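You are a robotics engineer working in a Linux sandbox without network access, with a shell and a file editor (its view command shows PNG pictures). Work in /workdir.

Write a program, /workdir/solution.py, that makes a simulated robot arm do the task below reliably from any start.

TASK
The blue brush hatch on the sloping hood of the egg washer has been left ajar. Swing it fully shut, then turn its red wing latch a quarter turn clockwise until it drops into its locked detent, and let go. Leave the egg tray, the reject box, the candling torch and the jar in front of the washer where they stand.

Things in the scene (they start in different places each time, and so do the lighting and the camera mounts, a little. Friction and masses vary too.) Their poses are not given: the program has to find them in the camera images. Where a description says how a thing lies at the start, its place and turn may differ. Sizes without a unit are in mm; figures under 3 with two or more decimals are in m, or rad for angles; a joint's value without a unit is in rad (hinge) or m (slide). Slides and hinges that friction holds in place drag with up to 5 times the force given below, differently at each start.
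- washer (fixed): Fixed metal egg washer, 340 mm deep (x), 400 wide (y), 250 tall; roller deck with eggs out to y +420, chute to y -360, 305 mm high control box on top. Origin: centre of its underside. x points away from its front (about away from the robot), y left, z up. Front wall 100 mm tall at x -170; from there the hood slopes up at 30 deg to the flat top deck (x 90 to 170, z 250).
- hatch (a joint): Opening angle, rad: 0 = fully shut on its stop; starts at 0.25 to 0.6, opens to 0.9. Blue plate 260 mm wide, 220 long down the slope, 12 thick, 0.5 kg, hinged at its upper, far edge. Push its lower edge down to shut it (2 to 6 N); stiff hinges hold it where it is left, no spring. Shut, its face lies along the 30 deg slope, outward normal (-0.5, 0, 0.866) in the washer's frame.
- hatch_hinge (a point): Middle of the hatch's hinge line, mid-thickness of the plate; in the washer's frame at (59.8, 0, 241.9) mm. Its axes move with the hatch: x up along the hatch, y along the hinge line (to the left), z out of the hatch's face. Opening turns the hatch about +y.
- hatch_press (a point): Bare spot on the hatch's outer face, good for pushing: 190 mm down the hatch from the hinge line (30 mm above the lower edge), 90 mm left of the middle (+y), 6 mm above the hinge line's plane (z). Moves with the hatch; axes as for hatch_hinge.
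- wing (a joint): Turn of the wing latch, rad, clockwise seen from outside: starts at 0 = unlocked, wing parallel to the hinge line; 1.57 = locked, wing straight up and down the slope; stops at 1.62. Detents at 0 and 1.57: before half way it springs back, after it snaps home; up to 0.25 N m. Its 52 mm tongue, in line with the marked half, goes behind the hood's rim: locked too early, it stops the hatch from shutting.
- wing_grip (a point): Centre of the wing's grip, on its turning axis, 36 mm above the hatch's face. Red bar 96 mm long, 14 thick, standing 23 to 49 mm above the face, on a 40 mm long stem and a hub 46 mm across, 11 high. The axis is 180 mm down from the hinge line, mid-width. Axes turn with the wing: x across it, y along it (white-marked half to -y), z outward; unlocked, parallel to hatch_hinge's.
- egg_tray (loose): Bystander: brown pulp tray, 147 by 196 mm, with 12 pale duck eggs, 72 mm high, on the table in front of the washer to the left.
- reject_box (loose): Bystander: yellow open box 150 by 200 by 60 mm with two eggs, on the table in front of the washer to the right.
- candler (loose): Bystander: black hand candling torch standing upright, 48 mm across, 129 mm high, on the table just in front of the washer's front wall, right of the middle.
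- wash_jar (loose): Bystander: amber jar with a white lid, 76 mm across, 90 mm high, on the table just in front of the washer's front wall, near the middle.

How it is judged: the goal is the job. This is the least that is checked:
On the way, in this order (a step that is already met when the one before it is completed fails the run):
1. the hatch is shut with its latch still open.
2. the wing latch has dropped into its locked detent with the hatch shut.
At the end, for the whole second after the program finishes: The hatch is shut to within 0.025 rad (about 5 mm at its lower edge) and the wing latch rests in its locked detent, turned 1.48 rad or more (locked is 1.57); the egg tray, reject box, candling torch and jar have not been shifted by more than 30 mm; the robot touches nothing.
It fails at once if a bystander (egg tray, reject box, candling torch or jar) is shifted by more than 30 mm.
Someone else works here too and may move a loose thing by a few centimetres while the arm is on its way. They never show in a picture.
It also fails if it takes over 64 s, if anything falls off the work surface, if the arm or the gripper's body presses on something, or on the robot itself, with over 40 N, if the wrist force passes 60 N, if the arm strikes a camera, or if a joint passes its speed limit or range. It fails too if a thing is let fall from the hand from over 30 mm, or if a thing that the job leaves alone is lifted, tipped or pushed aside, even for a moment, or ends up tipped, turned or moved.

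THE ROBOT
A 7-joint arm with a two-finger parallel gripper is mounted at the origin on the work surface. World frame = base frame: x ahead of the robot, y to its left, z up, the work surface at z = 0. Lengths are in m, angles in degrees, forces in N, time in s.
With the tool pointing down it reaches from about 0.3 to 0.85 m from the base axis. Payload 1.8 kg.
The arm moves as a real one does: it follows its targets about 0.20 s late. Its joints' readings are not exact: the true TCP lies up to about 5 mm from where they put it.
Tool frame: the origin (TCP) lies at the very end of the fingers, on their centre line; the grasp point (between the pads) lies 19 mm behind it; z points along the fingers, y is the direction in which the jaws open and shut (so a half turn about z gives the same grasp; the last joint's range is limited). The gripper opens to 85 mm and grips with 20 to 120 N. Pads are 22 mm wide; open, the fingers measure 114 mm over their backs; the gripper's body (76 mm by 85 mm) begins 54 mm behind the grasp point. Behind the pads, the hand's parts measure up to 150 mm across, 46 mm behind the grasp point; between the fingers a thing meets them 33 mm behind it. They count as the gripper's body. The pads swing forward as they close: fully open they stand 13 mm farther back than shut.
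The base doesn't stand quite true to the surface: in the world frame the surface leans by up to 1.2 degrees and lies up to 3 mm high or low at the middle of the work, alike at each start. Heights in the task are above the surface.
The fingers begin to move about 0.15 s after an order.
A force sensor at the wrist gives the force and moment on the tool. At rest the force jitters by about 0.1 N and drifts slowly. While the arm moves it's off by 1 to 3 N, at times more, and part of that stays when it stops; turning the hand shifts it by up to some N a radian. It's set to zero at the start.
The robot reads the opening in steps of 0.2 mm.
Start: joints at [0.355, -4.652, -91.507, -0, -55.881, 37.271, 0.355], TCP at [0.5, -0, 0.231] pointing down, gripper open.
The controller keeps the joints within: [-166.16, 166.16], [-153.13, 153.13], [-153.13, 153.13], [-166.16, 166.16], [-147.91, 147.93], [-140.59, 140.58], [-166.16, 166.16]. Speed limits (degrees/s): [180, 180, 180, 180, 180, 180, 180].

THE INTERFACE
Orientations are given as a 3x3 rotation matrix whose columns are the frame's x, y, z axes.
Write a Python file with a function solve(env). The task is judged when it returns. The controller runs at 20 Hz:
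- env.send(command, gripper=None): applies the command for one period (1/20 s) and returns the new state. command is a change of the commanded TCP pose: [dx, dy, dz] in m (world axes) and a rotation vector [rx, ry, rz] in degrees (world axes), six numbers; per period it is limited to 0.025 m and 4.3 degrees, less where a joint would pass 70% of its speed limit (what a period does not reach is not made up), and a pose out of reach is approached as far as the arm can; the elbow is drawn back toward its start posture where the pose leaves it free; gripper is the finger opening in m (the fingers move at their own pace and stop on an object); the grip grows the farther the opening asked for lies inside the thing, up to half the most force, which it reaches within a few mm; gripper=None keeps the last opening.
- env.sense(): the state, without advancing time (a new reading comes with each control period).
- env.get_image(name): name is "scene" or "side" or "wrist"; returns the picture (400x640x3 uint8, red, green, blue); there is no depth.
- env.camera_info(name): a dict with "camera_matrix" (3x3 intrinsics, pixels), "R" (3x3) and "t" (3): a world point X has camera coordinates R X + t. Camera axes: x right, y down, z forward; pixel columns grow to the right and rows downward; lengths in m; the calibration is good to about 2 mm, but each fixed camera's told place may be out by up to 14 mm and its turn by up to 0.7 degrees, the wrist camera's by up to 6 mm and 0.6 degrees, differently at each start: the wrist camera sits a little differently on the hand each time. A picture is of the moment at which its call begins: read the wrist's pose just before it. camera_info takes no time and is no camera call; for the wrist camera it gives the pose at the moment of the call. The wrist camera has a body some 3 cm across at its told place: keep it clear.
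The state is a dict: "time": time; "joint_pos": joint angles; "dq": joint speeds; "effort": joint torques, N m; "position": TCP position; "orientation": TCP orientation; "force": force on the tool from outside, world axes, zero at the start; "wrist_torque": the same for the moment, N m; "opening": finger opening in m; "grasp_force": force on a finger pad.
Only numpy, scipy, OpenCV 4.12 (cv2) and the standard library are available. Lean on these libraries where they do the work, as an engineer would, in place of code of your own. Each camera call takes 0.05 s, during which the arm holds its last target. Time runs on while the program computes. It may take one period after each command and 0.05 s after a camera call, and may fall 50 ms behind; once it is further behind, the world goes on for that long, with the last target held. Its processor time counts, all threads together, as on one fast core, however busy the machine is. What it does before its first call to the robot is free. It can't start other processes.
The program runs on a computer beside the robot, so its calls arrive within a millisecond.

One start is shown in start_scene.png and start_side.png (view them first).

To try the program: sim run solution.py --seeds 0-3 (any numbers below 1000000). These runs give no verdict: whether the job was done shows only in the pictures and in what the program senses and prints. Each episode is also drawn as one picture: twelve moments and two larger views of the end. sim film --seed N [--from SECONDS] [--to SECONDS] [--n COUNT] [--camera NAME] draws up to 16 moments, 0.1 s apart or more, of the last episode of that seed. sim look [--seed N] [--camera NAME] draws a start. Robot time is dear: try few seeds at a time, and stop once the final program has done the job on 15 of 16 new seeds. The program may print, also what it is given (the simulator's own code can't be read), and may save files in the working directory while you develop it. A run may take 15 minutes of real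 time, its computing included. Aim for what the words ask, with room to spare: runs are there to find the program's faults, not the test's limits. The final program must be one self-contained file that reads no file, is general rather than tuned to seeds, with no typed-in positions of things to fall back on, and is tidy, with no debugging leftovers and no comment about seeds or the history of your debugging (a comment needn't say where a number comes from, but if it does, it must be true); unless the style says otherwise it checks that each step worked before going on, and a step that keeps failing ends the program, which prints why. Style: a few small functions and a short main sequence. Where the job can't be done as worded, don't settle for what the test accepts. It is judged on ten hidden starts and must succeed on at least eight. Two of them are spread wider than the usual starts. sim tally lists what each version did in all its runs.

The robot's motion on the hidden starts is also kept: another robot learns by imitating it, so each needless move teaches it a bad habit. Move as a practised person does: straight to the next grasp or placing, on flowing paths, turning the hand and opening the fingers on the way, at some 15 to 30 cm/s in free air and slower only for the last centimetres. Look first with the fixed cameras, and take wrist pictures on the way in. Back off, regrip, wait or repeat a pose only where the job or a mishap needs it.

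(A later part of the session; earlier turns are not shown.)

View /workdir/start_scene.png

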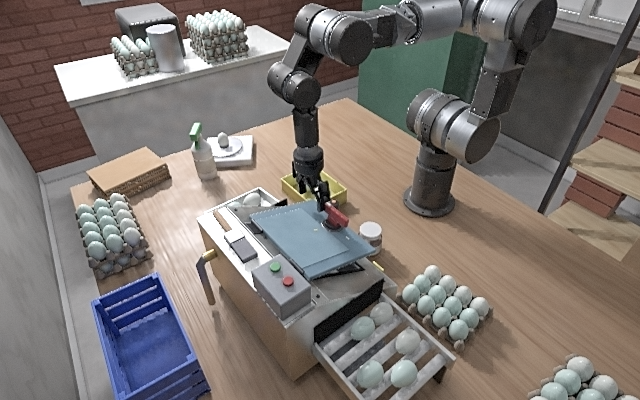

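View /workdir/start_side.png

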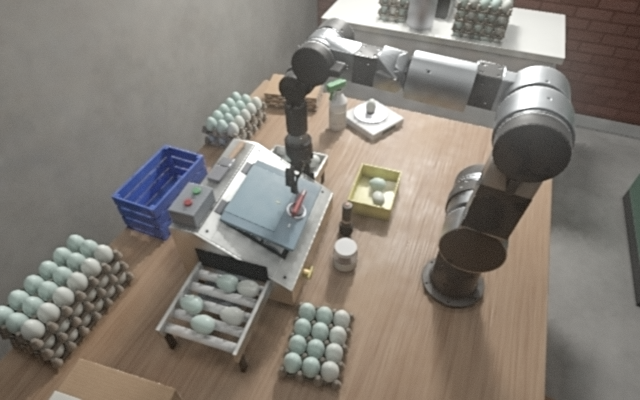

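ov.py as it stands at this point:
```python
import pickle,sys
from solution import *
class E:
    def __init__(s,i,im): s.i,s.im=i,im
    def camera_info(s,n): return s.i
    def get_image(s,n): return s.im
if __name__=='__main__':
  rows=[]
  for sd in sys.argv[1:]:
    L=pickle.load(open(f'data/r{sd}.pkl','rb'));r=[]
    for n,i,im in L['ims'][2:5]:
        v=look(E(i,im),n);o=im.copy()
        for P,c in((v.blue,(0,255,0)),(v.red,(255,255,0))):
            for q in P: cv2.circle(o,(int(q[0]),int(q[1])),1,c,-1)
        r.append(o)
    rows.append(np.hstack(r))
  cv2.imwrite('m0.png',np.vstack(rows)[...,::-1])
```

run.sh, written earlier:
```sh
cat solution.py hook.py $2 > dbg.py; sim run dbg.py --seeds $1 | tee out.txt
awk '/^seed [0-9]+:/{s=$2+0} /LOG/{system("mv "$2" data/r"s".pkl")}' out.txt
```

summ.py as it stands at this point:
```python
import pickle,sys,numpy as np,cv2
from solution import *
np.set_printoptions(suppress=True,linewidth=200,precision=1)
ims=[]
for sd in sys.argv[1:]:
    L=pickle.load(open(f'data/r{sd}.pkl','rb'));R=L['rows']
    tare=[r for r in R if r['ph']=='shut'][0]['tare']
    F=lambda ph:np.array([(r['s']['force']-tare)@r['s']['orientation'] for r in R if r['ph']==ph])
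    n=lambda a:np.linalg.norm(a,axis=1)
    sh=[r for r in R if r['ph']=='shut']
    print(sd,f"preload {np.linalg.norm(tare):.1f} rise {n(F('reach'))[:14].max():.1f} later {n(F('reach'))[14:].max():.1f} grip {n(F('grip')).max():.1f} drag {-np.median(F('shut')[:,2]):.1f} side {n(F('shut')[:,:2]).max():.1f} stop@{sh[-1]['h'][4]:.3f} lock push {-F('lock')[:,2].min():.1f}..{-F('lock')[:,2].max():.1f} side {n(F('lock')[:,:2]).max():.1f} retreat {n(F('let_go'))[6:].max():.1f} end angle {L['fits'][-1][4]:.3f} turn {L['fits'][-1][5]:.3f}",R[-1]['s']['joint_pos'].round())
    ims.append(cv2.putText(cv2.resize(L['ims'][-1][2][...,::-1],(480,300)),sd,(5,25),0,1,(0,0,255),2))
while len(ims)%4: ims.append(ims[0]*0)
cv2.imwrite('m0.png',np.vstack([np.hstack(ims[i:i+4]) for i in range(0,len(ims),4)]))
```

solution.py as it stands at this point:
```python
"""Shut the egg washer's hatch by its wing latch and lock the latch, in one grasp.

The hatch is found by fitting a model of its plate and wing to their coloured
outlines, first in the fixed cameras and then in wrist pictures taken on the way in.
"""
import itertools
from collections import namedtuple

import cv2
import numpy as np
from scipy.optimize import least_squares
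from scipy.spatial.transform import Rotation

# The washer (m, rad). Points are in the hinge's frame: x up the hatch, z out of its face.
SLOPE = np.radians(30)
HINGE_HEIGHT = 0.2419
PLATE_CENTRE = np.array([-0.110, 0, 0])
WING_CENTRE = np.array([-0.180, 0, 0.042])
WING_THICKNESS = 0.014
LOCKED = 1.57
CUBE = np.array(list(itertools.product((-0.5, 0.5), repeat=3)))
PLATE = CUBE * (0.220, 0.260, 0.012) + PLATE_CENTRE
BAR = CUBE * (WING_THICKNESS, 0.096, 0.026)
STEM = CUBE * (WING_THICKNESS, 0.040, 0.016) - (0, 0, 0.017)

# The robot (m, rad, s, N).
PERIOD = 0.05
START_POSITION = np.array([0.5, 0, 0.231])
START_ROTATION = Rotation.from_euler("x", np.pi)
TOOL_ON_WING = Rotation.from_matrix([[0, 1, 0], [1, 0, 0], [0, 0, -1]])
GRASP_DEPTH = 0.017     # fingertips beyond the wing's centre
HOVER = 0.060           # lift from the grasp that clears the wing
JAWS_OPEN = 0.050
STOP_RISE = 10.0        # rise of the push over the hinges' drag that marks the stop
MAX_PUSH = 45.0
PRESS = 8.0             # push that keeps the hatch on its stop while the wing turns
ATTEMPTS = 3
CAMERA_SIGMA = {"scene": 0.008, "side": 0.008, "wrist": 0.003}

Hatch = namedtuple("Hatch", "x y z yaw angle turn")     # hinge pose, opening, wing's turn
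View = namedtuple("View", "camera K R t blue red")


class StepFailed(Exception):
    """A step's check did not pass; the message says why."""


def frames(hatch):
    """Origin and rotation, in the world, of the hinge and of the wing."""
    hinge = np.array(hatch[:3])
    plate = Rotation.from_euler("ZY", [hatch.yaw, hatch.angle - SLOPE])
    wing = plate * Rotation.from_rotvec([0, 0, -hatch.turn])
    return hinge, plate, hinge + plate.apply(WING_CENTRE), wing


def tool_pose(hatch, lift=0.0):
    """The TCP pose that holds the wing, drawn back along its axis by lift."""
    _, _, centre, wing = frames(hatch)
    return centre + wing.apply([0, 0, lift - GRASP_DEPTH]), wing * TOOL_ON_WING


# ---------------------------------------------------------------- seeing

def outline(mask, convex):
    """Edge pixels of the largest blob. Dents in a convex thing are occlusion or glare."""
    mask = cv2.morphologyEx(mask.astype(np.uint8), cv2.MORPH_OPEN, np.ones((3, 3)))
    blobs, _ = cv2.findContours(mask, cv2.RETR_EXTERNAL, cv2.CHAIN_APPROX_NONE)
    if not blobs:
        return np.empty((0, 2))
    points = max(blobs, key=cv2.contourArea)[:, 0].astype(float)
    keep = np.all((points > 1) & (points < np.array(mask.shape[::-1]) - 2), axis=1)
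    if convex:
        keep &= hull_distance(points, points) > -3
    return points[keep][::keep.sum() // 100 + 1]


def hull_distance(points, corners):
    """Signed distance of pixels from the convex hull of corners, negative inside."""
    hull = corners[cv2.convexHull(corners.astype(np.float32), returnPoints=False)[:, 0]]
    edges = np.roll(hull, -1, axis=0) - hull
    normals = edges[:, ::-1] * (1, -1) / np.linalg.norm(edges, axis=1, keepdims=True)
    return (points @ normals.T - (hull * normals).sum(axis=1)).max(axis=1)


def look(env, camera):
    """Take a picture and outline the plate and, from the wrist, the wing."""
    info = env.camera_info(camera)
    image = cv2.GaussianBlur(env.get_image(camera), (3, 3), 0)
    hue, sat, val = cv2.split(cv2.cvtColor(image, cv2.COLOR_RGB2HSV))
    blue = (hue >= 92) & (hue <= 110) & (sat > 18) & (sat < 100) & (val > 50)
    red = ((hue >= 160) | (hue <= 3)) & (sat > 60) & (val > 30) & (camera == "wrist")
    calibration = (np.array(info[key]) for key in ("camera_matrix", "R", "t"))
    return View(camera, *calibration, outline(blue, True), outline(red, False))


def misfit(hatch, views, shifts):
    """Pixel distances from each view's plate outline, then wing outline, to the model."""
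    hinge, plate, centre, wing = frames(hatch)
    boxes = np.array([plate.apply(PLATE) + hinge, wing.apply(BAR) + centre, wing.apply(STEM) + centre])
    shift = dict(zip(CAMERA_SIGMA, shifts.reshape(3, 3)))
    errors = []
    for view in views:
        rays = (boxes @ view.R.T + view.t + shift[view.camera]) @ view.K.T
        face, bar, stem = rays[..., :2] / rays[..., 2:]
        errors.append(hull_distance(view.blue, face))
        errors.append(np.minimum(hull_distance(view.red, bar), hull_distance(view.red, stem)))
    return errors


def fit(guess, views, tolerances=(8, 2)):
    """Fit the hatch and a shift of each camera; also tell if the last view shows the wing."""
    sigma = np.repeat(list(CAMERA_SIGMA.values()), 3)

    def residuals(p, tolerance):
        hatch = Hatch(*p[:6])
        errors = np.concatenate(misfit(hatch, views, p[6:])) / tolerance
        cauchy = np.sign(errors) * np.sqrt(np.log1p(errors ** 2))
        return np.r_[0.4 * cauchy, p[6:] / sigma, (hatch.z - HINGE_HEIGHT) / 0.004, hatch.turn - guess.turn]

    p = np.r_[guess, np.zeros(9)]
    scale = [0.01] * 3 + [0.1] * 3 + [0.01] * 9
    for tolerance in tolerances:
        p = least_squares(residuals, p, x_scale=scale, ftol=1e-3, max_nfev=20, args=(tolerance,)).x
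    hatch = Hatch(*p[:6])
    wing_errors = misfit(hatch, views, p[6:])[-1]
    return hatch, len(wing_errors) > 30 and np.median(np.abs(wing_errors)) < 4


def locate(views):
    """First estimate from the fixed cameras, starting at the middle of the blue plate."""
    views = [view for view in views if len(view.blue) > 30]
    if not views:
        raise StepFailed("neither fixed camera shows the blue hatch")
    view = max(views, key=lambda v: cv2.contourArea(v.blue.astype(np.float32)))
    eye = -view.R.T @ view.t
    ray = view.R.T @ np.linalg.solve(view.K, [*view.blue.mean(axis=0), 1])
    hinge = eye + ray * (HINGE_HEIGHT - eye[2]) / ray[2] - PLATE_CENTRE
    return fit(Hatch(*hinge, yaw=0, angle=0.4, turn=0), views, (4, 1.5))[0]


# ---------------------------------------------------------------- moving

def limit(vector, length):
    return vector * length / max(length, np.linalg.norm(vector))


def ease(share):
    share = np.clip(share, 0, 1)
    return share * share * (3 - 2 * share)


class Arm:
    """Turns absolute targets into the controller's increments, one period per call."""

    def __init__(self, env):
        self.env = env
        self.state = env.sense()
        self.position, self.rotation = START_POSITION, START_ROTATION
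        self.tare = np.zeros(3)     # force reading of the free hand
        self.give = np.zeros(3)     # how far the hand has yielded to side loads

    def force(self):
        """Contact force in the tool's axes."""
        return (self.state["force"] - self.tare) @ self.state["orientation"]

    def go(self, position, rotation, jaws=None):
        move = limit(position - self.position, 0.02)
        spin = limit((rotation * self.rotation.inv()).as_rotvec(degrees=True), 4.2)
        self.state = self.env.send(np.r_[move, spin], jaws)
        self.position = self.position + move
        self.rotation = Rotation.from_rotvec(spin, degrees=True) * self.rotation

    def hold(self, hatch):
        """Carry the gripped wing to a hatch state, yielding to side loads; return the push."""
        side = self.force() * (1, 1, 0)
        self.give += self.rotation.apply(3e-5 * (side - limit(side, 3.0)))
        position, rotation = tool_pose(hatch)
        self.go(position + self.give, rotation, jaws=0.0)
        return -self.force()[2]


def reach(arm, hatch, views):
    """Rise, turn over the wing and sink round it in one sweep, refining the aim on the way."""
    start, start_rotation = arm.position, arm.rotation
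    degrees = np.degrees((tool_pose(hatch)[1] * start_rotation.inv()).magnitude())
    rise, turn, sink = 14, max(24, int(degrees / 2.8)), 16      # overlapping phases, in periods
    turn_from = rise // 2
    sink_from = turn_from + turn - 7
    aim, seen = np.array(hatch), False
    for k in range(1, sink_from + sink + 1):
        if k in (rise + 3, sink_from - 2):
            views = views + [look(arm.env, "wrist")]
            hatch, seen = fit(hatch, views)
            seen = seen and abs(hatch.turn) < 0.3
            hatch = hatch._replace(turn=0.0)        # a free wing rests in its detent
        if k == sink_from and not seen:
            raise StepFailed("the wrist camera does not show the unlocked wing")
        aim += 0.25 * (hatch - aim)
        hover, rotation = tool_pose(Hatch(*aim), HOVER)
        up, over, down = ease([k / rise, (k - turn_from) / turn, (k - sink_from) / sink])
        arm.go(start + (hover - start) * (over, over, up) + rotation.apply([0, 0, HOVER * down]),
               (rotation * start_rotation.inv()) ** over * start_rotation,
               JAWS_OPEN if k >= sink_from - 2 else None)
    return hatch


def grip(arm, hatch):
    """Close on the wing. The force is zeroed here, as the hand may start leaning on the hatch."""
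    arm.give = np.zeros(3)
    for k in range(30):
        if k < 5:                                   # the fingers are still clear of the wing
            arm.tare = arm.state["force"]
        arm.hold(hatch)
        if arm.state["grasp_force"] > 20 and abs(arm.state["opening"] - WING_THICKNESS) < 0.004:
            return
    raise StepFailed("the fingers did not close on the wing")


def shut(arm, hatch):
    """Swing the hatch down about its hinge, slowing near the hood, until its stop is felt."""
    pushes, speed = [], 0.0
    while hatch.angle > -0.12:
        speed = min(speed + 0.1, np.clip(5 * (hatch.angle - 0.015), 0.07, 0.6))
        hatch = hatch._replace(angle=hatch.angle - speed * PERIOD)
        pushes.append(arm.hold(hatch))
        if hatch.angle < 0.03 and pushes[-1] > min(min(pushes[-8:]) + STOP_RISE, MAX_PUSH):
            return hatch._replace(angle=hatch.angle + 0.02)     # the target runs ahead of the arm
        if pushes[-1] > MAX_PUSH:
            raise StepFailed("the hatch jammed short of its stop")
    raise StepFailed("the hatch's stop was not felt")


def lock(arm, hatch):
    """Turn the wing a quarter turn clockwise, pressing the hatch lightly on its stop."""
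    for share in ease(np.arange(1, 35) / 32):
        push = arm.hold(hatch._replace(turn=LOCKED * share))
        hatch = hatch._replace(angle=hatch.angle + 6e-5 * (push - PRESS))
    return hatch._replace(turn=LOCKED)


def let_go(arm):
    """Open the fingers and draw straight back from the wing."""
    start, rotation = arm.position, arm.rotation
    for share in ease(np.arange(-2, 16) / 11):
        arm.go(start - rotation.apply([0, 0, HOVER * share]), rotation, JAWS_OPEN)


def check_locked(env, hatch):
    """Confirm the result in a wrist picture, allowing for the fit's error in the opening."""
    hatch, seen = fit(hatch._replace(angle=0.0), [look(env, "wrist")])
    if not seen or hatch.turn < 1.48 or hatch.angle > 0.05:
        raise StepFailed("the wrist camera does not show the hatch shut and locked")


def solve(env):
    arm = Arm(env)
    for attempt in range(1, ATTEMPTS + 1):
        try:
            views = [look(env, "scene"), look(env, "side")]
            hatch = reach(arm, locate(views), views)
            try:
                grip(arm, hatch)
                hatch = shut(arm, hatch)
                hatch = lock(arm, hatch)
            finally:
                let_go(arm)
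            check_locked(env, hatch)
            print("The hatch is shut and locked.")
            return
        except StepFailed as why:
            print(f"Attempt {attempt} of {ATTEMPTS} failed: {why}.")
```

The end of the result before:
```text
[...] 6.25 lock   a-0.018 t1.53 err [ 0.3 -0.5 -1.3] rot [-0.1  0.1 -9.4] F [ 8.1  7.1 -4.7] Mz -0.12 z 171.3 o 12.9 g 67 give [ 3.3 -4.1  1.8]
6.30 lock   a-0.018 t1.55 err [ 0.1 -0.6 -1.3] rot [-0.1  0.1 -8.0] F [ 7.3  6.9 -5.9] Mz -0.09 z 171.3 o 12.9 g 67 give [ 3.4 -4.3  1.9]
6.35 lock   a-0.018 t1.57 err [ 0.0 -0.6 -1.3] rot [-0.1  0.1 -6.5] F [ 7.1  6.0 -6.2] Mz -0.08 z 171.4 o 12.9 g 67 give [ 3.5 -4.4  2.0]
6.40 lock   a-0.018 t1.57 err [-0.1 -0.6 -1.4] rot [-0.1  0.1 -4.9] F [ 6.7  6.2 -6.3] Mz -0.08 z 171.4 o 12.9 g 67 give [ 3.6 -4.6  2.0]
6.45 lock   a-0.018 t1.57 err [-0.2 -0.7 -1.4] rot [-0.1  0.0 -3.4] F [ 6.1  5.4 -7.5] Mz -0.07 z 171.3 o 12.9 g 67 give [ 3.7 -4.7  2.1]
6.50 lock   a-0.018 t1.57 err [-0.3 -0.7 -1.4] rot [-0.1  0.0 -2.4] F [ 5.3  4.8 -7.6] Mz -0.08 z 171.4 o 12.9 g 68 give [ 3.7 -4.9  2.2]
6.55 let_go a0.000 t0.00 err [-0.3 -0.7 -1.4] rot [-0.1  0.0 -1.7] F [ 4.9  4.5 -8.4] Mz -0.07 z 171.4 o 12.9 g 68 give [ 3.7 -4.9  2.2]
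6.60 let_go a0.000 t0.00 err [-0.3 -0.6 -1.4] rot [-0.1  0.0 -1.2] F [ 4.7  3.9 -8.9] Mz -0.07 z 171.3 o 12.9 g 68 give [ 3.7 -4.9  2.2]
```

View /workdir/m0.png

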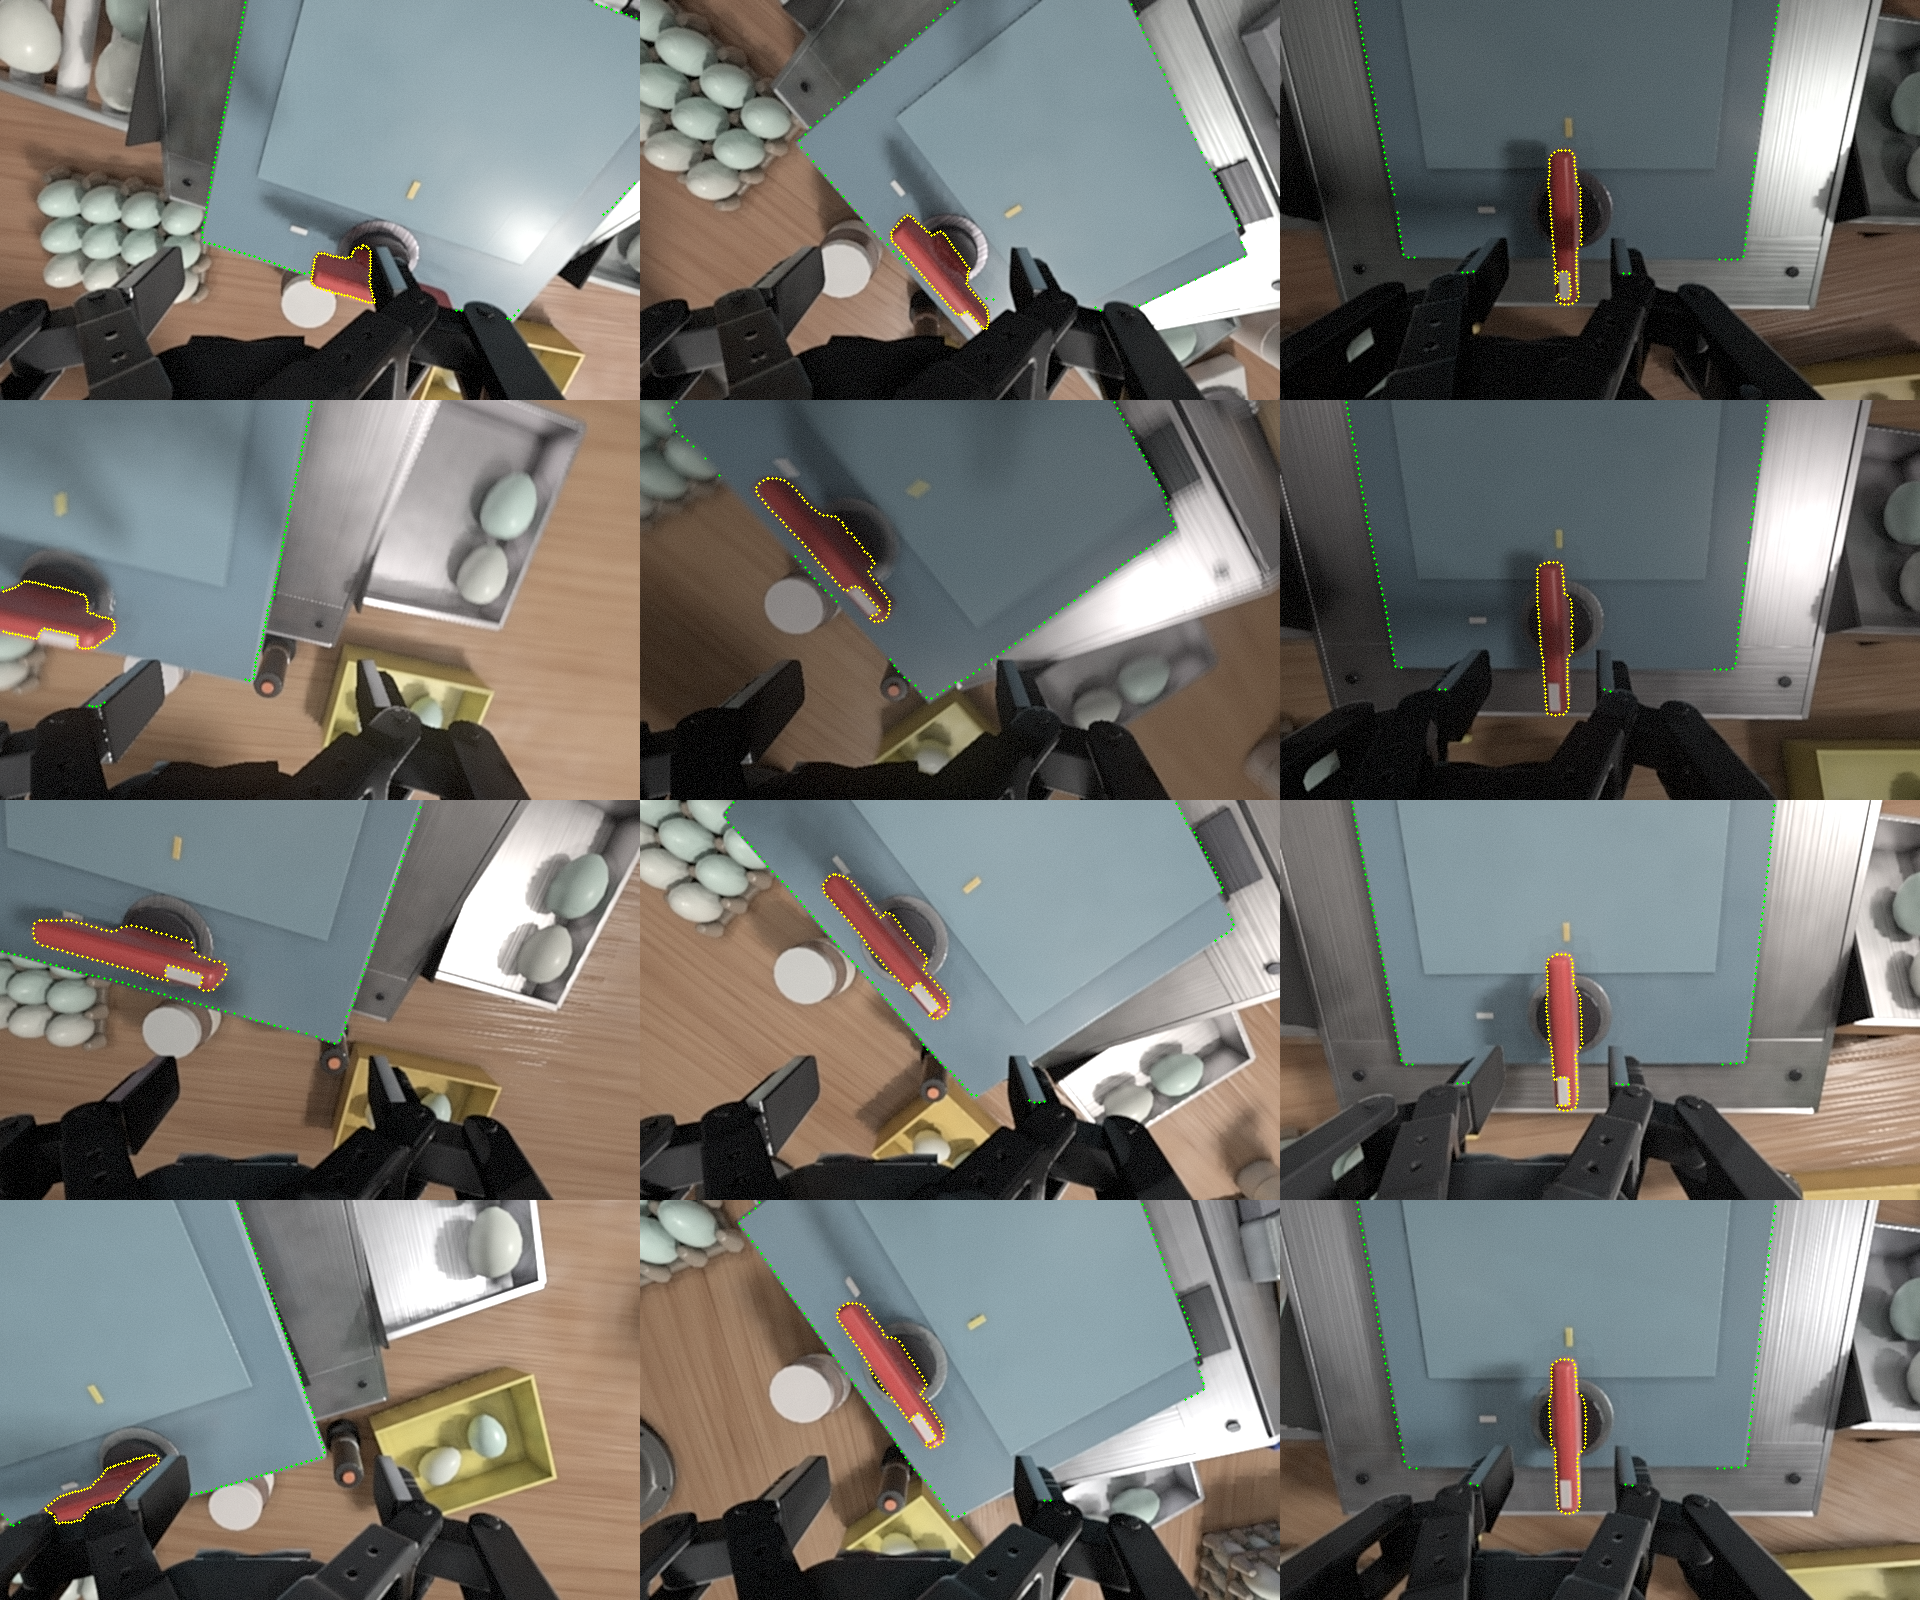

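```bash
cd /workdir; cat > rob.py <<'E'
import solution as S,pickle,numpy as np,time
from ov import E
src=open('solution.py').read()
for name,code in (('convex',src),('plain',src.replace('outline(blue, True)','outline(blue, camera!="wrist")')),('plain40',src.replace('outline(blue, True)','outline(blue, camera!="wrist")').replace('val > 50','val > 40'))):
    G={};exec(code,G);rng=np.random.default_rng(0);out=[]
    for sd in (0,2,3,5,10,15,21,27):
        L=pickle.load(open(f'data/r{sd}.pkl','rb'));V=[G['look'](E(i,im),n) for n,i,im in L['ims']]
        h0=G['locate'](V[:2]);W=[];ok=0
        for k in range(10):
            h=G['Hatch'](*(np.array(h0)+(k>0)*rng.normal(size=6)*[.02,.02,0,.08,.08,0]))
            h=G['fit'](h,V[:3])[0]._replace(turn=0);h,s=G['fit'](h,V[:4]);ok+=s;W.append(G['frames'](h)[2])
        e=np.linalg.norm(W-np.median(W,0),axis=1)*1e3
        f=G['fit'](h._replace(angle=0,turn=1.57),V[4:])[0]
        print(name,sd,ok,e.max().round(1),'end-vs-approach',((np.array(f)-h)[:4]*1e3).round(1),round(f.angle,3),round(f.turn,3))
E
python3 rob.py
```

```text
convex 0 10 0.0 end-vs-approach [-0.8 -2.3 -0.4  2.1] 0.001 1.573
convex 2 10 0.0 end-vs-approach [ 0.  -3.2 -0.7 -4.3] -0.005 1.562
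convex 3 10 0.0 end-vs-approach [ 1.2 -0.1 -1.5  7.3] 0.001 1.578
convex 5 10 0.0 end-vs-approach [ 2.9 -3.2  0.9 -4.3] -0.028 1.56
convex 10 10 0.0 end-vs-approach [ 1.3  3.3 -0.9  7.7] -0.002 1.577
convex 15 10 0.0 end-vs-approach [ 2.1  0.5 -1.1 -4.6] -0.013 1.555
convex 21 10 0.0 end-vs-approach [-0.9 -1.4 -1.5 -0.4] -0.018 1.565
convex 27 10 2.4 end-vs-approach [ 1.7 -5.4 -1.1 -1.2] -0.018 1.563
plain 0 10 0.0 end-vs-approach [-3.4 -2.9 -0.2 -1.8] -0.017 1.576
plain 2 10 0.0 end-vs-approach [-4.7 -3.5 -0.7 -9. ] -0.034 1.567
plain 3 10 0.0 end-vs-approach [-1.2 -0.5 -0.7  2. ] -0.016 1.582
plain 5 10 0.2 end-vs-approach [  1.5  -4.1   0.6 -12.5] -0.042 1.561
plain 10 10 0.0 end-vs-approach [-1.2  2.4 -0.   3.3] -0.021 1.58
plain 15 10 0.0 end-vs-approach [ 0.5  0.6 -0.7 -3.9] -0.028 1.557
plain 21 10 0.0 end-vs-approach [-1.  -1.6  0.5 -4.3] -0.033 1.565
plain 27 10 0.1 end-vs-approach [ 1.6 -6.7  0.1 -8.5] -0.03 1.56
plain40 0 10 0.0 end-vs-approach [-3.4 -2.8 -0.3 -1.7] -0.015 1.576
plain40 2 10 0.0 end-vs-approach [-5.2 -3.3 -0.2 -9. ] -0.037 1.567
plain40 3 10 0.0 end-vs-approach [-1.4 -0.5 -0.3  1.2] -0.017 1.581
plain40 5 10 0.0 end-vs-approach [ 2.1 -3.7  1.  -9.5] -0.036 1.56
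plain40 10 10 0.0 end-vs-approach [-1.5  2.5 -0.2  4. ] -0.023 1.58
plain40 15 10 0.0 end-vs-approach [ 0.4  0.6 -0.8 -3.6] -0.025 1.558
plain40 21 10 0.0 end-vs-approach [-0.8 -1.6  0.6 -3.5] -0.031 1.565
plain40 27 10 0.2 end-vs-approach [ 1.8 -6.5 -0.1 -8.1] -0.027 1.561
```

```bash
cd /workdir; python3 - <<'E'
s=open('solution.py').read()
for a,b in [('val > 50','val > 40'),('PRESS = 8.0 ','PRESS = 10.0'),('hatch.angle + 0.02)    ','hatch.angle + 0.015)   '),('6e-5','8e-5'),
('5 * (hatch.angle - 0.015)','5 * hatch.angle'),
('''    aim, seen = np.array(hatch), False
''','''    first_look, last_look = rise + 3, sink_from + 3
    aim = np.array(hatch)
'''),
('(rise + 3, sink_from - 2)','(first_look, last_look)'),
('''            seen = seen and abs(hatch.turn) < 0.3
''','''            if k == last_look and not (seen and abs(hatch.turn) < 0.3):
                raise StepFailed("the wrist camera does not show the unlocked wing")
'''),
('''        if k == sink_from and not seen:
            raise StepFailed("the wrist camera does not show the unlocked wing")
''',''),('k >= sink_from - 2','k >= sink_from')]:
    assert a in s,a; s=s.replace(a,b)
open('solution.py','w').write(s)
E
cat > fault.py <<'E'
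_reach,_lock=reach,lock; _n=[0,0]
def reach(arm,h,v):
    global GRASP_DEPTH
    _n[0]+=1; GRASP_DEPTH=-0.025 if _n[0]==1 else 0.017
    return _reach(arm,h,v)
def lock(arm,h):
    global LOCKED
    _n[1]+=1; LOCKED=0.4 if _n[1]==1 else 1.57
    return _lock(arm,h)._replace(turn=1.57)
E
sh run.sh 19 fault.py; sh run.sh 15; python3 summ.py 19 15
```

```text
seed 19: ran (14.69 s, 0.14 s of it while the program computed)
  peaks (forces smoothed over 0.04 s; joint_speed as a share of its limit): {'wrist_N': 19.97, 'joint_speed': 0.47}
  printed:
    fit [ 0.6142 -0.0349  0.2424 -0.132   0.4085 -0.    ] False wing [ 0.4322 -0.0107  0.2634]
    fit [ 0.6041 -0.0418  0.2412 -0.1213  0.3305 -0.0133] True wing [ 0.4208 -0.0194  0.2479]
    fit [ 0.6026 -0.0442  0.2414 -0.121   0.3251  0.0176] True wing [ 0.4192 -0.0219  0.2471]
    Attempt 1 of 3 failed: the fingers did not close on the wing.
    fit [ 0.6162 -0.032   0.2426 -0.1156  0.3997 -0.    ] False wing [ 0.4336 -0.0107  0.262 ]
    fit [ 0.6022 -0.0453  0.2403 -0.128   0.3419  0.0208] True wing [ 0.419  -0.0217  0.2491]
    fit [ 0.6019 -0.0455  0.2406 -0.1293  0.3322  0.0344] True wing [ 0.4188 -0.0217  0.2476]
    fit [ 0.5997 -0.0426  0.2406 -0.1111 -0.0302  0.4427] True wing [ 0.4256 -0.0232  0.1817]
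    Attempt 2 of 3 failed: the wrist camera does not show the hatch shut and locked.
    fit [ 0.6165 -0.0326  0.2428 -0.1311  0.0666  0.    ] False wing [ 0.438  -0.0091  0.201 ]
    fit [ 0.6061 -0.045   0.2388 -0.1194  0.0393  0.1971] True wing [ 0.4285 -0.0237  0.1922]
    fit [ 0.6021 -0.0443  0.2412 -0.1195 -0.017   0.4249] True wing [ 0.4274 -0.0234  0.1845]
    Attempt 3 of 3 failed: the wrist camera does not show the unlocked wing.
    LOG data/r_84946901.pkl
seed 19 drawn, picture: /workdir/pics/film_18_19.png
1 run
seed 15: ran (10.1 s)
  peaks (forces smoothed over 0.04 s; joint_speed as a share of its limit): {'wrist_N': 10.74, 'joint_speed': 0.46}
  printed:
    fit [ 0.679   0.1372  0.2404 -0.0738  0.3718 -0.    ] False wing [0.4953 0.1508 0.2546]
    fit [ 0.6791  0.1378  0.24   -0.1121  0.4114 -0.1194] True wing [0.4967 0.1583 0.2616]
    fit [ 0.6786  0.1362  0.2391 -0.1025  0.4228 -0.0776] False wing [0.4962 0.155  0.2628]
    Attempt 1 of 3 failed: the wrist camera does not show the unlocked wing.
    fit [ 0.6803  0.1373  0.2402 -0.0751  0.3908  0.    ] False wing [0.4969 0.1511 0.258 ]
    fit [ 0.6768  0.1332  0.2401 -0.1056  0.4024  0.0461] True wing [0.4941 0.1526 0.26  ]
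    fit [ 0.677   0.131   0.2392 -0.1123  0.4112  0.0287] True wing [0.4945 0.1516 0.2607]
    fit [ 0.6807  0.1365  0.2383 -0.1048 -0.0066  1.5611] True wing [0.5052 0.155  0.1835]
    The hatch is shut and locked.
    LOG data/r_89677121.pkl
seed 15 drawn, picture: /workdir/pics/film_19_15.png
1 run
19 preload 0.8 rise 1.9 later 1.9 grip 2.8 drag 1.4 side 6.2 stop@-0.038 lock push 20.2..8.6 side 5.0 retreat 8.6 end angle -0.017 turn 0.425 [   3.  -54. -129.   -5.  -68.    9.  -73.]
15 preload 1.3 rise 2.1 later 1.7 grip 12.3 drag 1.2 side 9.0 stop@-0.036 lock push 13.2..0.7 side 7.9 retreat 2.4 end angle -0.007 turn 1.561 [  35.  -33. -123.  -22.  -51.   15.   46.]
```

```bash
cd /workdir; python3 ov.py 15; cat > q.py <<'E'
from ov import *
L=pickle.load(open('data/r15.pkl','rb'));V=[look(E(i,im),n) for n,i,im in L['ims']]
print([len(v.red) for v in V])
im=L['ims'][3][2];hsv=cv2.cvtColor(cv2.GaussianBlur(im,(3,3),0),cv2.COLOR_RGB2HSV);h,s,v=cv2.split(hsv)
red=((h>=160)|(h<=3))&(s>60)&(v>30);o=np.clip(im*2.,0,255).astype(np.uint8);o2=o.copy();o2[red]=(255,255,0)
cv2.imwrite('m0.png',np.vstack([cv2.imread('m0.png')[:,:1280],np.hstack([o,o2])[...,::-1]]))
print(misfit(Hatch(*L['fits'][2]),V[:4],np.zeros(9))[-1].round())
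E
python3 q.py
```

View /workdir/m0.png

```text
[0, 0, 89, 94, 0, 0, 82, 84, 87]
[ -0.  -0.  -1.  -5.  -5.  -4.  -4.  -3.  -3.  -2.  -2.  -2.  -1.  -1.
  -1.  -0.   1.   1.   2.   3.   3.   3.   3.   4.   4.   3.   3.   3.
   4.   4.   4.   5.   5.   2.  -2.  -6.  -9.  -9.  -9.  -9.  -8.  -8.
  -7.  -4.   1.   4.   5.   1.  -2.  -4.  -6. -10. -14. -15. -15. -16.
 -16. -16. -16. -16. -15. -14. -13. -13.  -9.  -8.  -7.  -7.  -6.  -5.
  -5.  -4.  -4.  -4.  -4.  -3.  -3.  -2.  -3.  -4.  -7.  -8.  -8.  -7.
  -7.  -6.  -6.  -6.  -6.  -6.  -6.  -4.  -2.  -1.]
```

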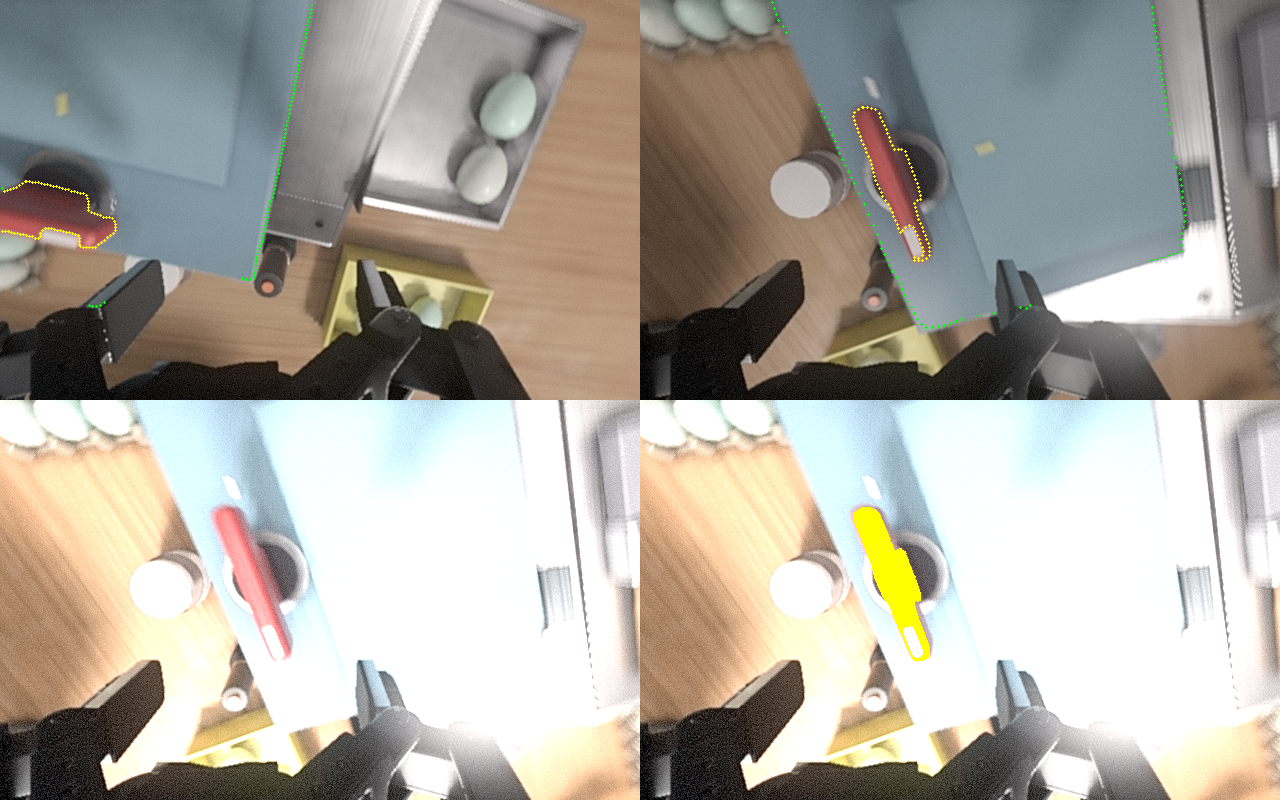

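```bash
cd /workdir; python3 - <<'E'
s=open('solution.py').read()
for a,b in [('(wing_errors)) < 4','(wing_errors)) < 8'),('hatch.angle + 0.015','hatch.angle + 0.012'),
('''not (seen and abs(hatch.turn) < 0.3):
                raise StepFailed("the wrist camera does not show the unlocked wing")
            hatch = hatch._replace(turn=0.0)        # a free wing rests in its detent
''','''not (seen and abs(hatch.turn) < LOCKED / 2):
                raise StepFailed("the wrist camera does not show the unlocked wing")
            if hatch.turn < 0.15:                   # in its detent, to within the fit's error
                hatch = hatch._replace(turn=0.0)
'''),
('''Swing the hatch down about its hinge, slowing near the hood, until its stop is felt.''','''Swing the hatch down, latch held open and slowing near the hood, until its stop is felt.'''),
('angle=hatch.angle - speed * PERIOD)','angle=hatch.angle - speed * PERIOD, turn=0.9 * hatch.turn)'),
('turn=LOCKED * share','turn=hatch.turn + (LOCKED - hatch.turn) * share'),
]:
    assert a in s,a; s=s.replace(a,b)
open('solution.py','w').write(s)
E
sh run.sh 19 fault.py; python3 summ.py 19; cat solution.py
```

```text
seed 19: ran (18.5 s)
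  peaks (forces smoothed over 0.04 s; joint_speed as a share of its limit): {'wrist_N': 46.65, 'joint_speed': 0.47}
  printed:
    fit [ 0.6142 -0.0349  0.2424 -0.132   0.4085 -0.    ] False wing [ 0.4322 -0.0107  0.2634]
    fit [ 0.6041 -0.0418  0.2412 -0.1213  0.3305 -0.0133] True wing [ 0.4208 -0.0194  0.2479]
    fit [ 0.6026 -0.0442  0.2414 -0.121   0.3251  0.0176] True wing [ 0.4192 -0.0219  0.2471]
    Attempt 1 of 3 failed: the fingers did not close on the wing.
    fit [ 0.6162 -0.032   0.2426 -0.1156  0.3997 -0.    ] False wing [ 0.4336 -0.0107  0.262 ]
    fit [ 0.6022 -0.0453  0.2403 -0.128   0.3419  0.0208] True wing [ 0.419  -0.0217  0.2491]
    fit [ 0.6019 -0.0455  0.2406 -0.1293  0.3322  0.0344] True wing [ 0.4188 -0.0217  0.2476]
    fit [ 0.5998 -0.0429  0.2405 -0.1131 -0.0283  0.4414] True wing [ 0.4257 -0.0231  0.1819]
    Attempt 2 of 3 failed: the wrist camera does not show the hatch shut and locked.
    fit [ 0.616  -0.0327  0.2427 -0.1323  0.0628 -0.    ] False wing [ 0.4377 -0.009   0.2003]
    fit [ 0.6056 -0.0451  0.2391 -0.1199  0.0351  0.2166] True wing [ 0.4282 -0.0237  0.1917]
    fit [ 0.6062 -0.0457  0.2387 -0.1206  0.0431  0.1947] True wing [ 0.4284 -0.0241  0.1927]
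    fit [ 0.6056 -0.0436  0.2402 -0.1245 -0.0065  1.5795] True wing [ 0.4305 -0.0216  0.1854]
    The hatch is shut and locked.
    LOG data/r_84946901.pkl
seed 19 drawn, picture: /workdir/pics/film_20_19.png
1 run
19 preload 0.8 rise 1.9 later 1.9 grip 27.4 drag 1.5 side 13.6 stop@0.016 lock push 46.2..6.6 side 14.6 retreat 8.6 end angle -0.007 turn 1.579 [   2.  -53. -128.   -4.  -67.   11.    9.]
"""Shut the egg washer's hatch by its wing latch and lock the latch, in one grasp.

The hatch is found by fitting a model of its plate and wing to their coloured
outlines, first in the fixed cameras and then in wrist pictures taken on the way in.
"""
import itertools
from collections import namedtuple

import cv2
import numpy as np
from scipy.optimize import least_squares
from scipy.spatial.transform import Rotation

# The washer (m, rad). Points are in the hinge's frame: x up the hatch, z out of its face.
SLOPE = np.radians(30)
HINGE_HEIGHT = 0.2419
PLATE_CENTRE = np.array([-0.110, 0, 0])
WING_CENTRE = np.array([-0.180, 0, 0.042])
WING_THICKNESS = 0.014
LOCKED = 1.57
CUBE = np.array(list(itertools.product((-0.5, 0.5), repeat=3)))
PLATE = CUBE * (0.220, 0.260, 0.012) + PLATE_CENTRE
BAR = CUBE * (WING_THICKNESS, 0.096, 0.026)
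STEM = CUBE * (WING_THICKNESS, 0.040, 0.016) - (0, 0, 0.017)

# The robot (m, rad, s, N).
PERIOD = 0.05
START_POSITION = np.array([0.5, 0, 0.231])
START_ROTATION = Rotation.from_euler("x", np.pi)
TOOL_ON_WING = Rotation.from_matrix([[0, 1, 0], [1, 0, 0], [0, 0, -1]])
GRASP_DEPTH = 0.017     # fingertips beyond the wing's centre
HOVER = 0.060           # lift from the grasp that clears the wing
JAWS_OPEN = 0.050
STOP_RISE = 10.0        # rise of the push over the hinges' drag that marks the stop
MAX_PUSH = 45.0
PRESS = 10.0            # push that keeps the hatch on its stop while the wing turns
ATTEMPTS = 3
CAMERA_SIGMA = {"scene": 0.008, "side": 0.008, "wrist": 0.003}

Hatch = namedtuple("Hatch", "x y z yaw angle turn")     # hinge pose, opening, wing's turn
View = namedtuple("View", "camera K R t blue red")


class StepFailed(Exception):
    """A step's check did not pass; the message says why."""


def frames(hatch):
    """Origin and rotation, in the world, of the hinge and of the wing."""
    hinge = np.array(hatch[:3])
    plate = Rotation.from_euler("ZY", [hatch.yaw, hatch.angle - SLOPE])
    wing = plate * Rotation.from_rotvec([0, 0, -hatch.turn])
    return hinge, plate, hinge + plate.apply(WING_CENTRE), wing


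def tool_pose(hatch, lift=0.0):
    """The TCP pose that holds the wing, drawn back along its axis by lift."""
    _, _, centre, wing = frames(hatch)
    return centre + wing.apply([0, 0, lift - GRASP_DEPTH]), wing * TOOL_ON_WING


# ---------------------------------------------------------------- seeing

def outline(mask, convex):
    """Edge pixels of the largest blob. Dents in a convex thing are occlusion or glare."""
    mask = cv2.morphologyEx(mask.astype(np.uint8), cv2.MORPH_OPEN, np.ones((3, 3)))
    blobs, _ = cv2.findContours(mask, cv2.RETR_EXTERNAL, cv2.CHAIN_APPROX_NONE)
    if not blobs:
        return np.empty((0, 2))
    points = max(blobs, key=cv2.contourArea)[:, 0].astype(float)
    keep = np.all((points > 1) & (points < np.array(mask.shape[::-1]) - 2), axis=1)
    if convex:
        keep &= hull_distance(points, points) > -3
    return points[keep][::keep.sum() // 100 + 1]


def hull_distance(points, corners):
    """Signed distance of pixels from the convex hull of corners, negative inside."""
    hull = corners[cv2.convexHull(corners.astype(np.float32), returnPoints=False)[:, 0]]
    edges = np.roll(hull, -1, axis=0) - hull
    normals = edges[:, ::-1] * (1, -1) / np.linalg.norm(edges, axis=1, keepdims=True)
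    return (points @ normals.T - (hull * normals).sum(axis=1)).max(axis=1)


def look(env, camera):
    """Take a picture and outline the plate and, from the wrist, the wing."""
    info = env.camera_info(camera)
    image = cv2.GaussianBlur(env.get_image(camera), (3, 3), 0)
    hue, sat, val = cv2.split(cv2.cvtColor(image, cv2.COLOR_RGB2HSV))
    blue = (hue >= 92) & (hue <= 110) & (sat > 18) & (sat < 100) & (val > 40)
    red = ((hue >= 160) | (hue <= 3)) & (sat > 60) & (val > 30) & (camera == "wrist")
    calibration = (np.array(info[key]) for key in ("camera_matrix", "R", "t"))
    return View(camera, *calibration, outline(blue, True), outline(red, False))


def misfit(hatch, views, shifts):
    """Pixel distances from each view's plate outline, then wing outline, to the model."""
    hinge, plate, centre, wing = frames(hatch)
    boxes = np.array([plate.apply(PLATE) + hinge, wing.apply(BAR) + centre, wing.apply(STEM) + centre])
    shift = dict(zip(CAMERA_SIGMA, shifts.reshape(3, 3)))
    errors = []
    for view in views:
        rays = (boxes @ view.R.T + view.t + shift[view.camera]) @ view.K.T
        face, bar, stem = rays[..., :2] / rays[..., 2:]
        errors.append(hull_distance(view.blue, face))
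        errors.append(np.minimum(hull_distance(view.red, bar), hull_distance(view.red, stem)))
    return errors


def fit(guess, views, tolerances=(8, 2)):
    """Fit the hatch and a shift of each camera; also tell if the last view shows the wing."""
    sigma = np.repeat(list(CAMERA_SIGMA.values()), 3)

    def residuals(p, tolerance):
        hatch = Hatch(*p[:6])
        errors = np.concatenate(misfit(hatch, views, p[6:])) / tolerance
        cauchy = np.sign(errors) * np.sqrt(np.log1p(errors ** 2))
        return np.r_[0.4 * cauchy, p[6:] / sigma, (hatch.z - HINGE_HEIGHT) / 0.004, hatch.turn - guess.turn]

    p = np.r_[guess, np.zeros(9)]
    scale = [0.01] * 3 + [0.1] * 3 + [0.01] * 9
    for tolerance in tolerances:
        p = least_squares(residuals, p, x_scale=scale, ftol=1e-3, max_nfev=20, args=(tolerance,)).x
    hatch = Hatch(*p[:6])
    wing_errors = misfit(hatch, views, p[6:])[-1]
    return hatch, len(wing_errors) > 30 and np.median(np.abs(wing_errors)) < 8


def locate(views):
    """First estimate from the fixed cameras, starting at the middle of the blue plate."""
    views = [view for view in views if len(view.blue) > 30]
    if not views:
        raise StepFailed("neither fixed camera shows the blue hatch")
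    view = max(views, key=lambda v: cv2.contourArea(v.blue.astype(np.float32)))
    eye = -view.R.T @ view.t
    ray = view.R.T @ np.linalg.solve(view.K, [*view.blue.mean(axis=0), 1])
    hinge = eye + ray * (HINGE_HEIGHT - eye[2]) / ray[2] - PLATE_CENTRE
    return fit(Hatch(*hinge, yaw=0, angle=0.4, turn=0), views, (4, 1.5))[0]


# ---------------------------------------------------------------- moving

def limit(vector, length):
    return vector * length / max(length, np.linalg.norm(vector))


def ease(share):
    share = np.clip(share, 0, 1)
    return share * share * (3 - 2 * share)


class Arm:
    """Turns absolute targets into the controller's increments, one period per call."""

    def __init__(self, env):
        self.env = env
        self.state = env.sense()
        self.position, self.rotation = START_POSITION, START_ROTATION
        self.tare = np.zeros(3)     # force reading of the free hand
        self.give = np.zeros(3)     # how far the hand has yielded to side loads

    def force(self):
        """Contact force in the tool's axes."""
        return (self.state["force"] - self.tare) @ self.state["orientation"]

    def go(self, position, rotation, jaws=None):
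        move = limit(position - self.position, 0.02)
        spin = limit((rotation * self.rotation.inv()).as_rotvec(degrees=True), 4.2)
        self.state = self.env.send(np.r_[move, spin], jaws)
        self.position = self.position + move
        self.rotation = Rotation.from_rotvec(spin, degrees=True) * self.rotation

    def hold(self, hatch):
        """Carry the gripped wing to a hatch state, yielding to side loads; return the push."""
        side = self.force() * (1, 1, 0)
        self.give += self.rotation.apply(3e-5 * (side - limit(side, 3.0)))
        position, rotation = tool_pose(hatch)
        self.go(position + self.give, rotation, jaws=0.0)
        return -self.force()[2]


def reach(arm, hatch, views):
    """Rise, turn over the wing and sink round it in one sweep, refining the aim on the way."""
    start, start_rotation = arm.position, arm.rotation
    degrees = np.degrees((tool_pose(hatch)[1] * start_rotation.inv()).magnitude())
    rise, turn, sink = 14, max(24, int(degrees / 2.8)), 16      # overlapping phases, in periods
    turn_from = rise // 2
    sink_from = turn_from + turn - 7
    first_look, last_look = rise + 3, sink_from + 3
    aim = np.array(hatch)
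    for k in range(1, sink_from + sink + 1):
        if k in (first_look, last_look):
            views = views + [look(arm.env, "wrist")]
            hatch, seen = fit(hatch, views)
            if k == last_look and not (seen and abs(hatch.turn) < LOCKED / 2):
                raise StepFailed("the wrist camera does not show the unlocked wing")
            if hatch.turn < 0.15:                   # in its detent, to within the fit's error
                hatch = hatch._replace(turn=0.0)
        aim += 0.25 * (hatch - aim)
        hover, rotation = tool_pose(Hatch(*aim), HOVER)
        up, over, down = ease([k / rise, (k - turn_from) / turn, (k - sink_from) / sink])
        arm.go(start + (hover - start) * (over, over, up) + rotation.apply([0, 0, HOVER * down]),
               (rotation * start_rotation.inv()) ** over * start_rotation,
               JAWS_OPEN if k >= sink_from else None)
    return hatch


def grip(arm, hatch):
    """Close on the wing. The force is zeroed here, as the hand may start leaning on the hatch."""
    arm.give = np.zeros(3)
    for k in range(30):
        if k < 5:                                   # the fingers are still clear of the wing
            arm.tare = arm.state["force"]
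        arm.hold(hatch)
        if arm.state["grasp_force"] > 20 and abs(arm.state["opening"] - WING_THICKNESS) < 0.004:
            return
    raise StepFailed("the fingers did not close on the wing")


def shut(arm, hatch):
    """Swing the hatch down, latch held open and slowing near the hood, until its stop is felt."""
    pushes, speed = [], 0.0
    while hatch.angle > -0.12:
        speed = min(speed + 0.1, np.clip(5 * hatch.angle, 0.07, 0.6))
        hatch = hatch._replace(angle=hatch.angle - speed * PERIOD, turn=0.9 * hatch.turn)
        pushes.append(arm.hold(hatch))
        if hatch.angle < 0.03 and pushes[-1] > min(min(pushes[-8:]) + STOP_RISE, MAX_PUSH):
            return hatch._replace(angle=hatch.angle + 0.012)    # the target runs ahead of the arm
        if pushes[-1] > MAX_PUSH:
            raise StepFailed("the hatch jammed short of its stop")
    raise StepFailed("the hatch's stop was not felt")


def lock(arm, hatch):
    """Turn the wing a quarter turn clockwise, pressing the hatch lightly on its stop."""
    for share in ease(np.arange(1, 35) / 32):
        push = arm.hold(hatch._replace(turn=hatch.turn + (LOCKED - hatch.turn) * share))
        hatch = hatch._replace(angle=hatch.angle + 8e-5 * (push - PRESS))
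    return hatch._replace(turn=LOCKED)


def let_go(arm):
    """Open the fingers and draw straight back from the wing."""
    start, rotation = arm.position, arm.rotation
    for share in ease(np.arange(-2, 16) / 11):
        arm.go(start - rotation.apply([0, 0, HOVER * share]), rotation, JAWS_OPEN)


def check_locked(env, hatch):
    """Confirm the result in a wrist picture, allowing for the fit's error in the opening."""
    hatch, seen = fit(hatch._replace(angle=0.0), [look(env, "wrist")])
    if not seen or hatch.turn < 1.48 or hatch.angle > 0.05:
        raise StepFailed("the wrist camera does not show the hatch shut and locked")


def solve(env):
    arm = Arm(env)
    for attempt in range(1, ATTEMPTS + 1):
        try:
            views = [look(env, "scene"), look(env, "side")]
            hatch = reach(arm, locate(views), views)
            try:
                grip(arm, hatch)
                hatch = shut(arm, hatch)
                hatch = lock(arm, hatch)
            finally:
                let_go(arm)
            check_locked(env, hatch)
            print("The hatch is shut and locked.")
            return
        except StepFailed as why:
            print(f"Attempt {attempt} of {ATTEMPTS} failed: {why}.")
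```

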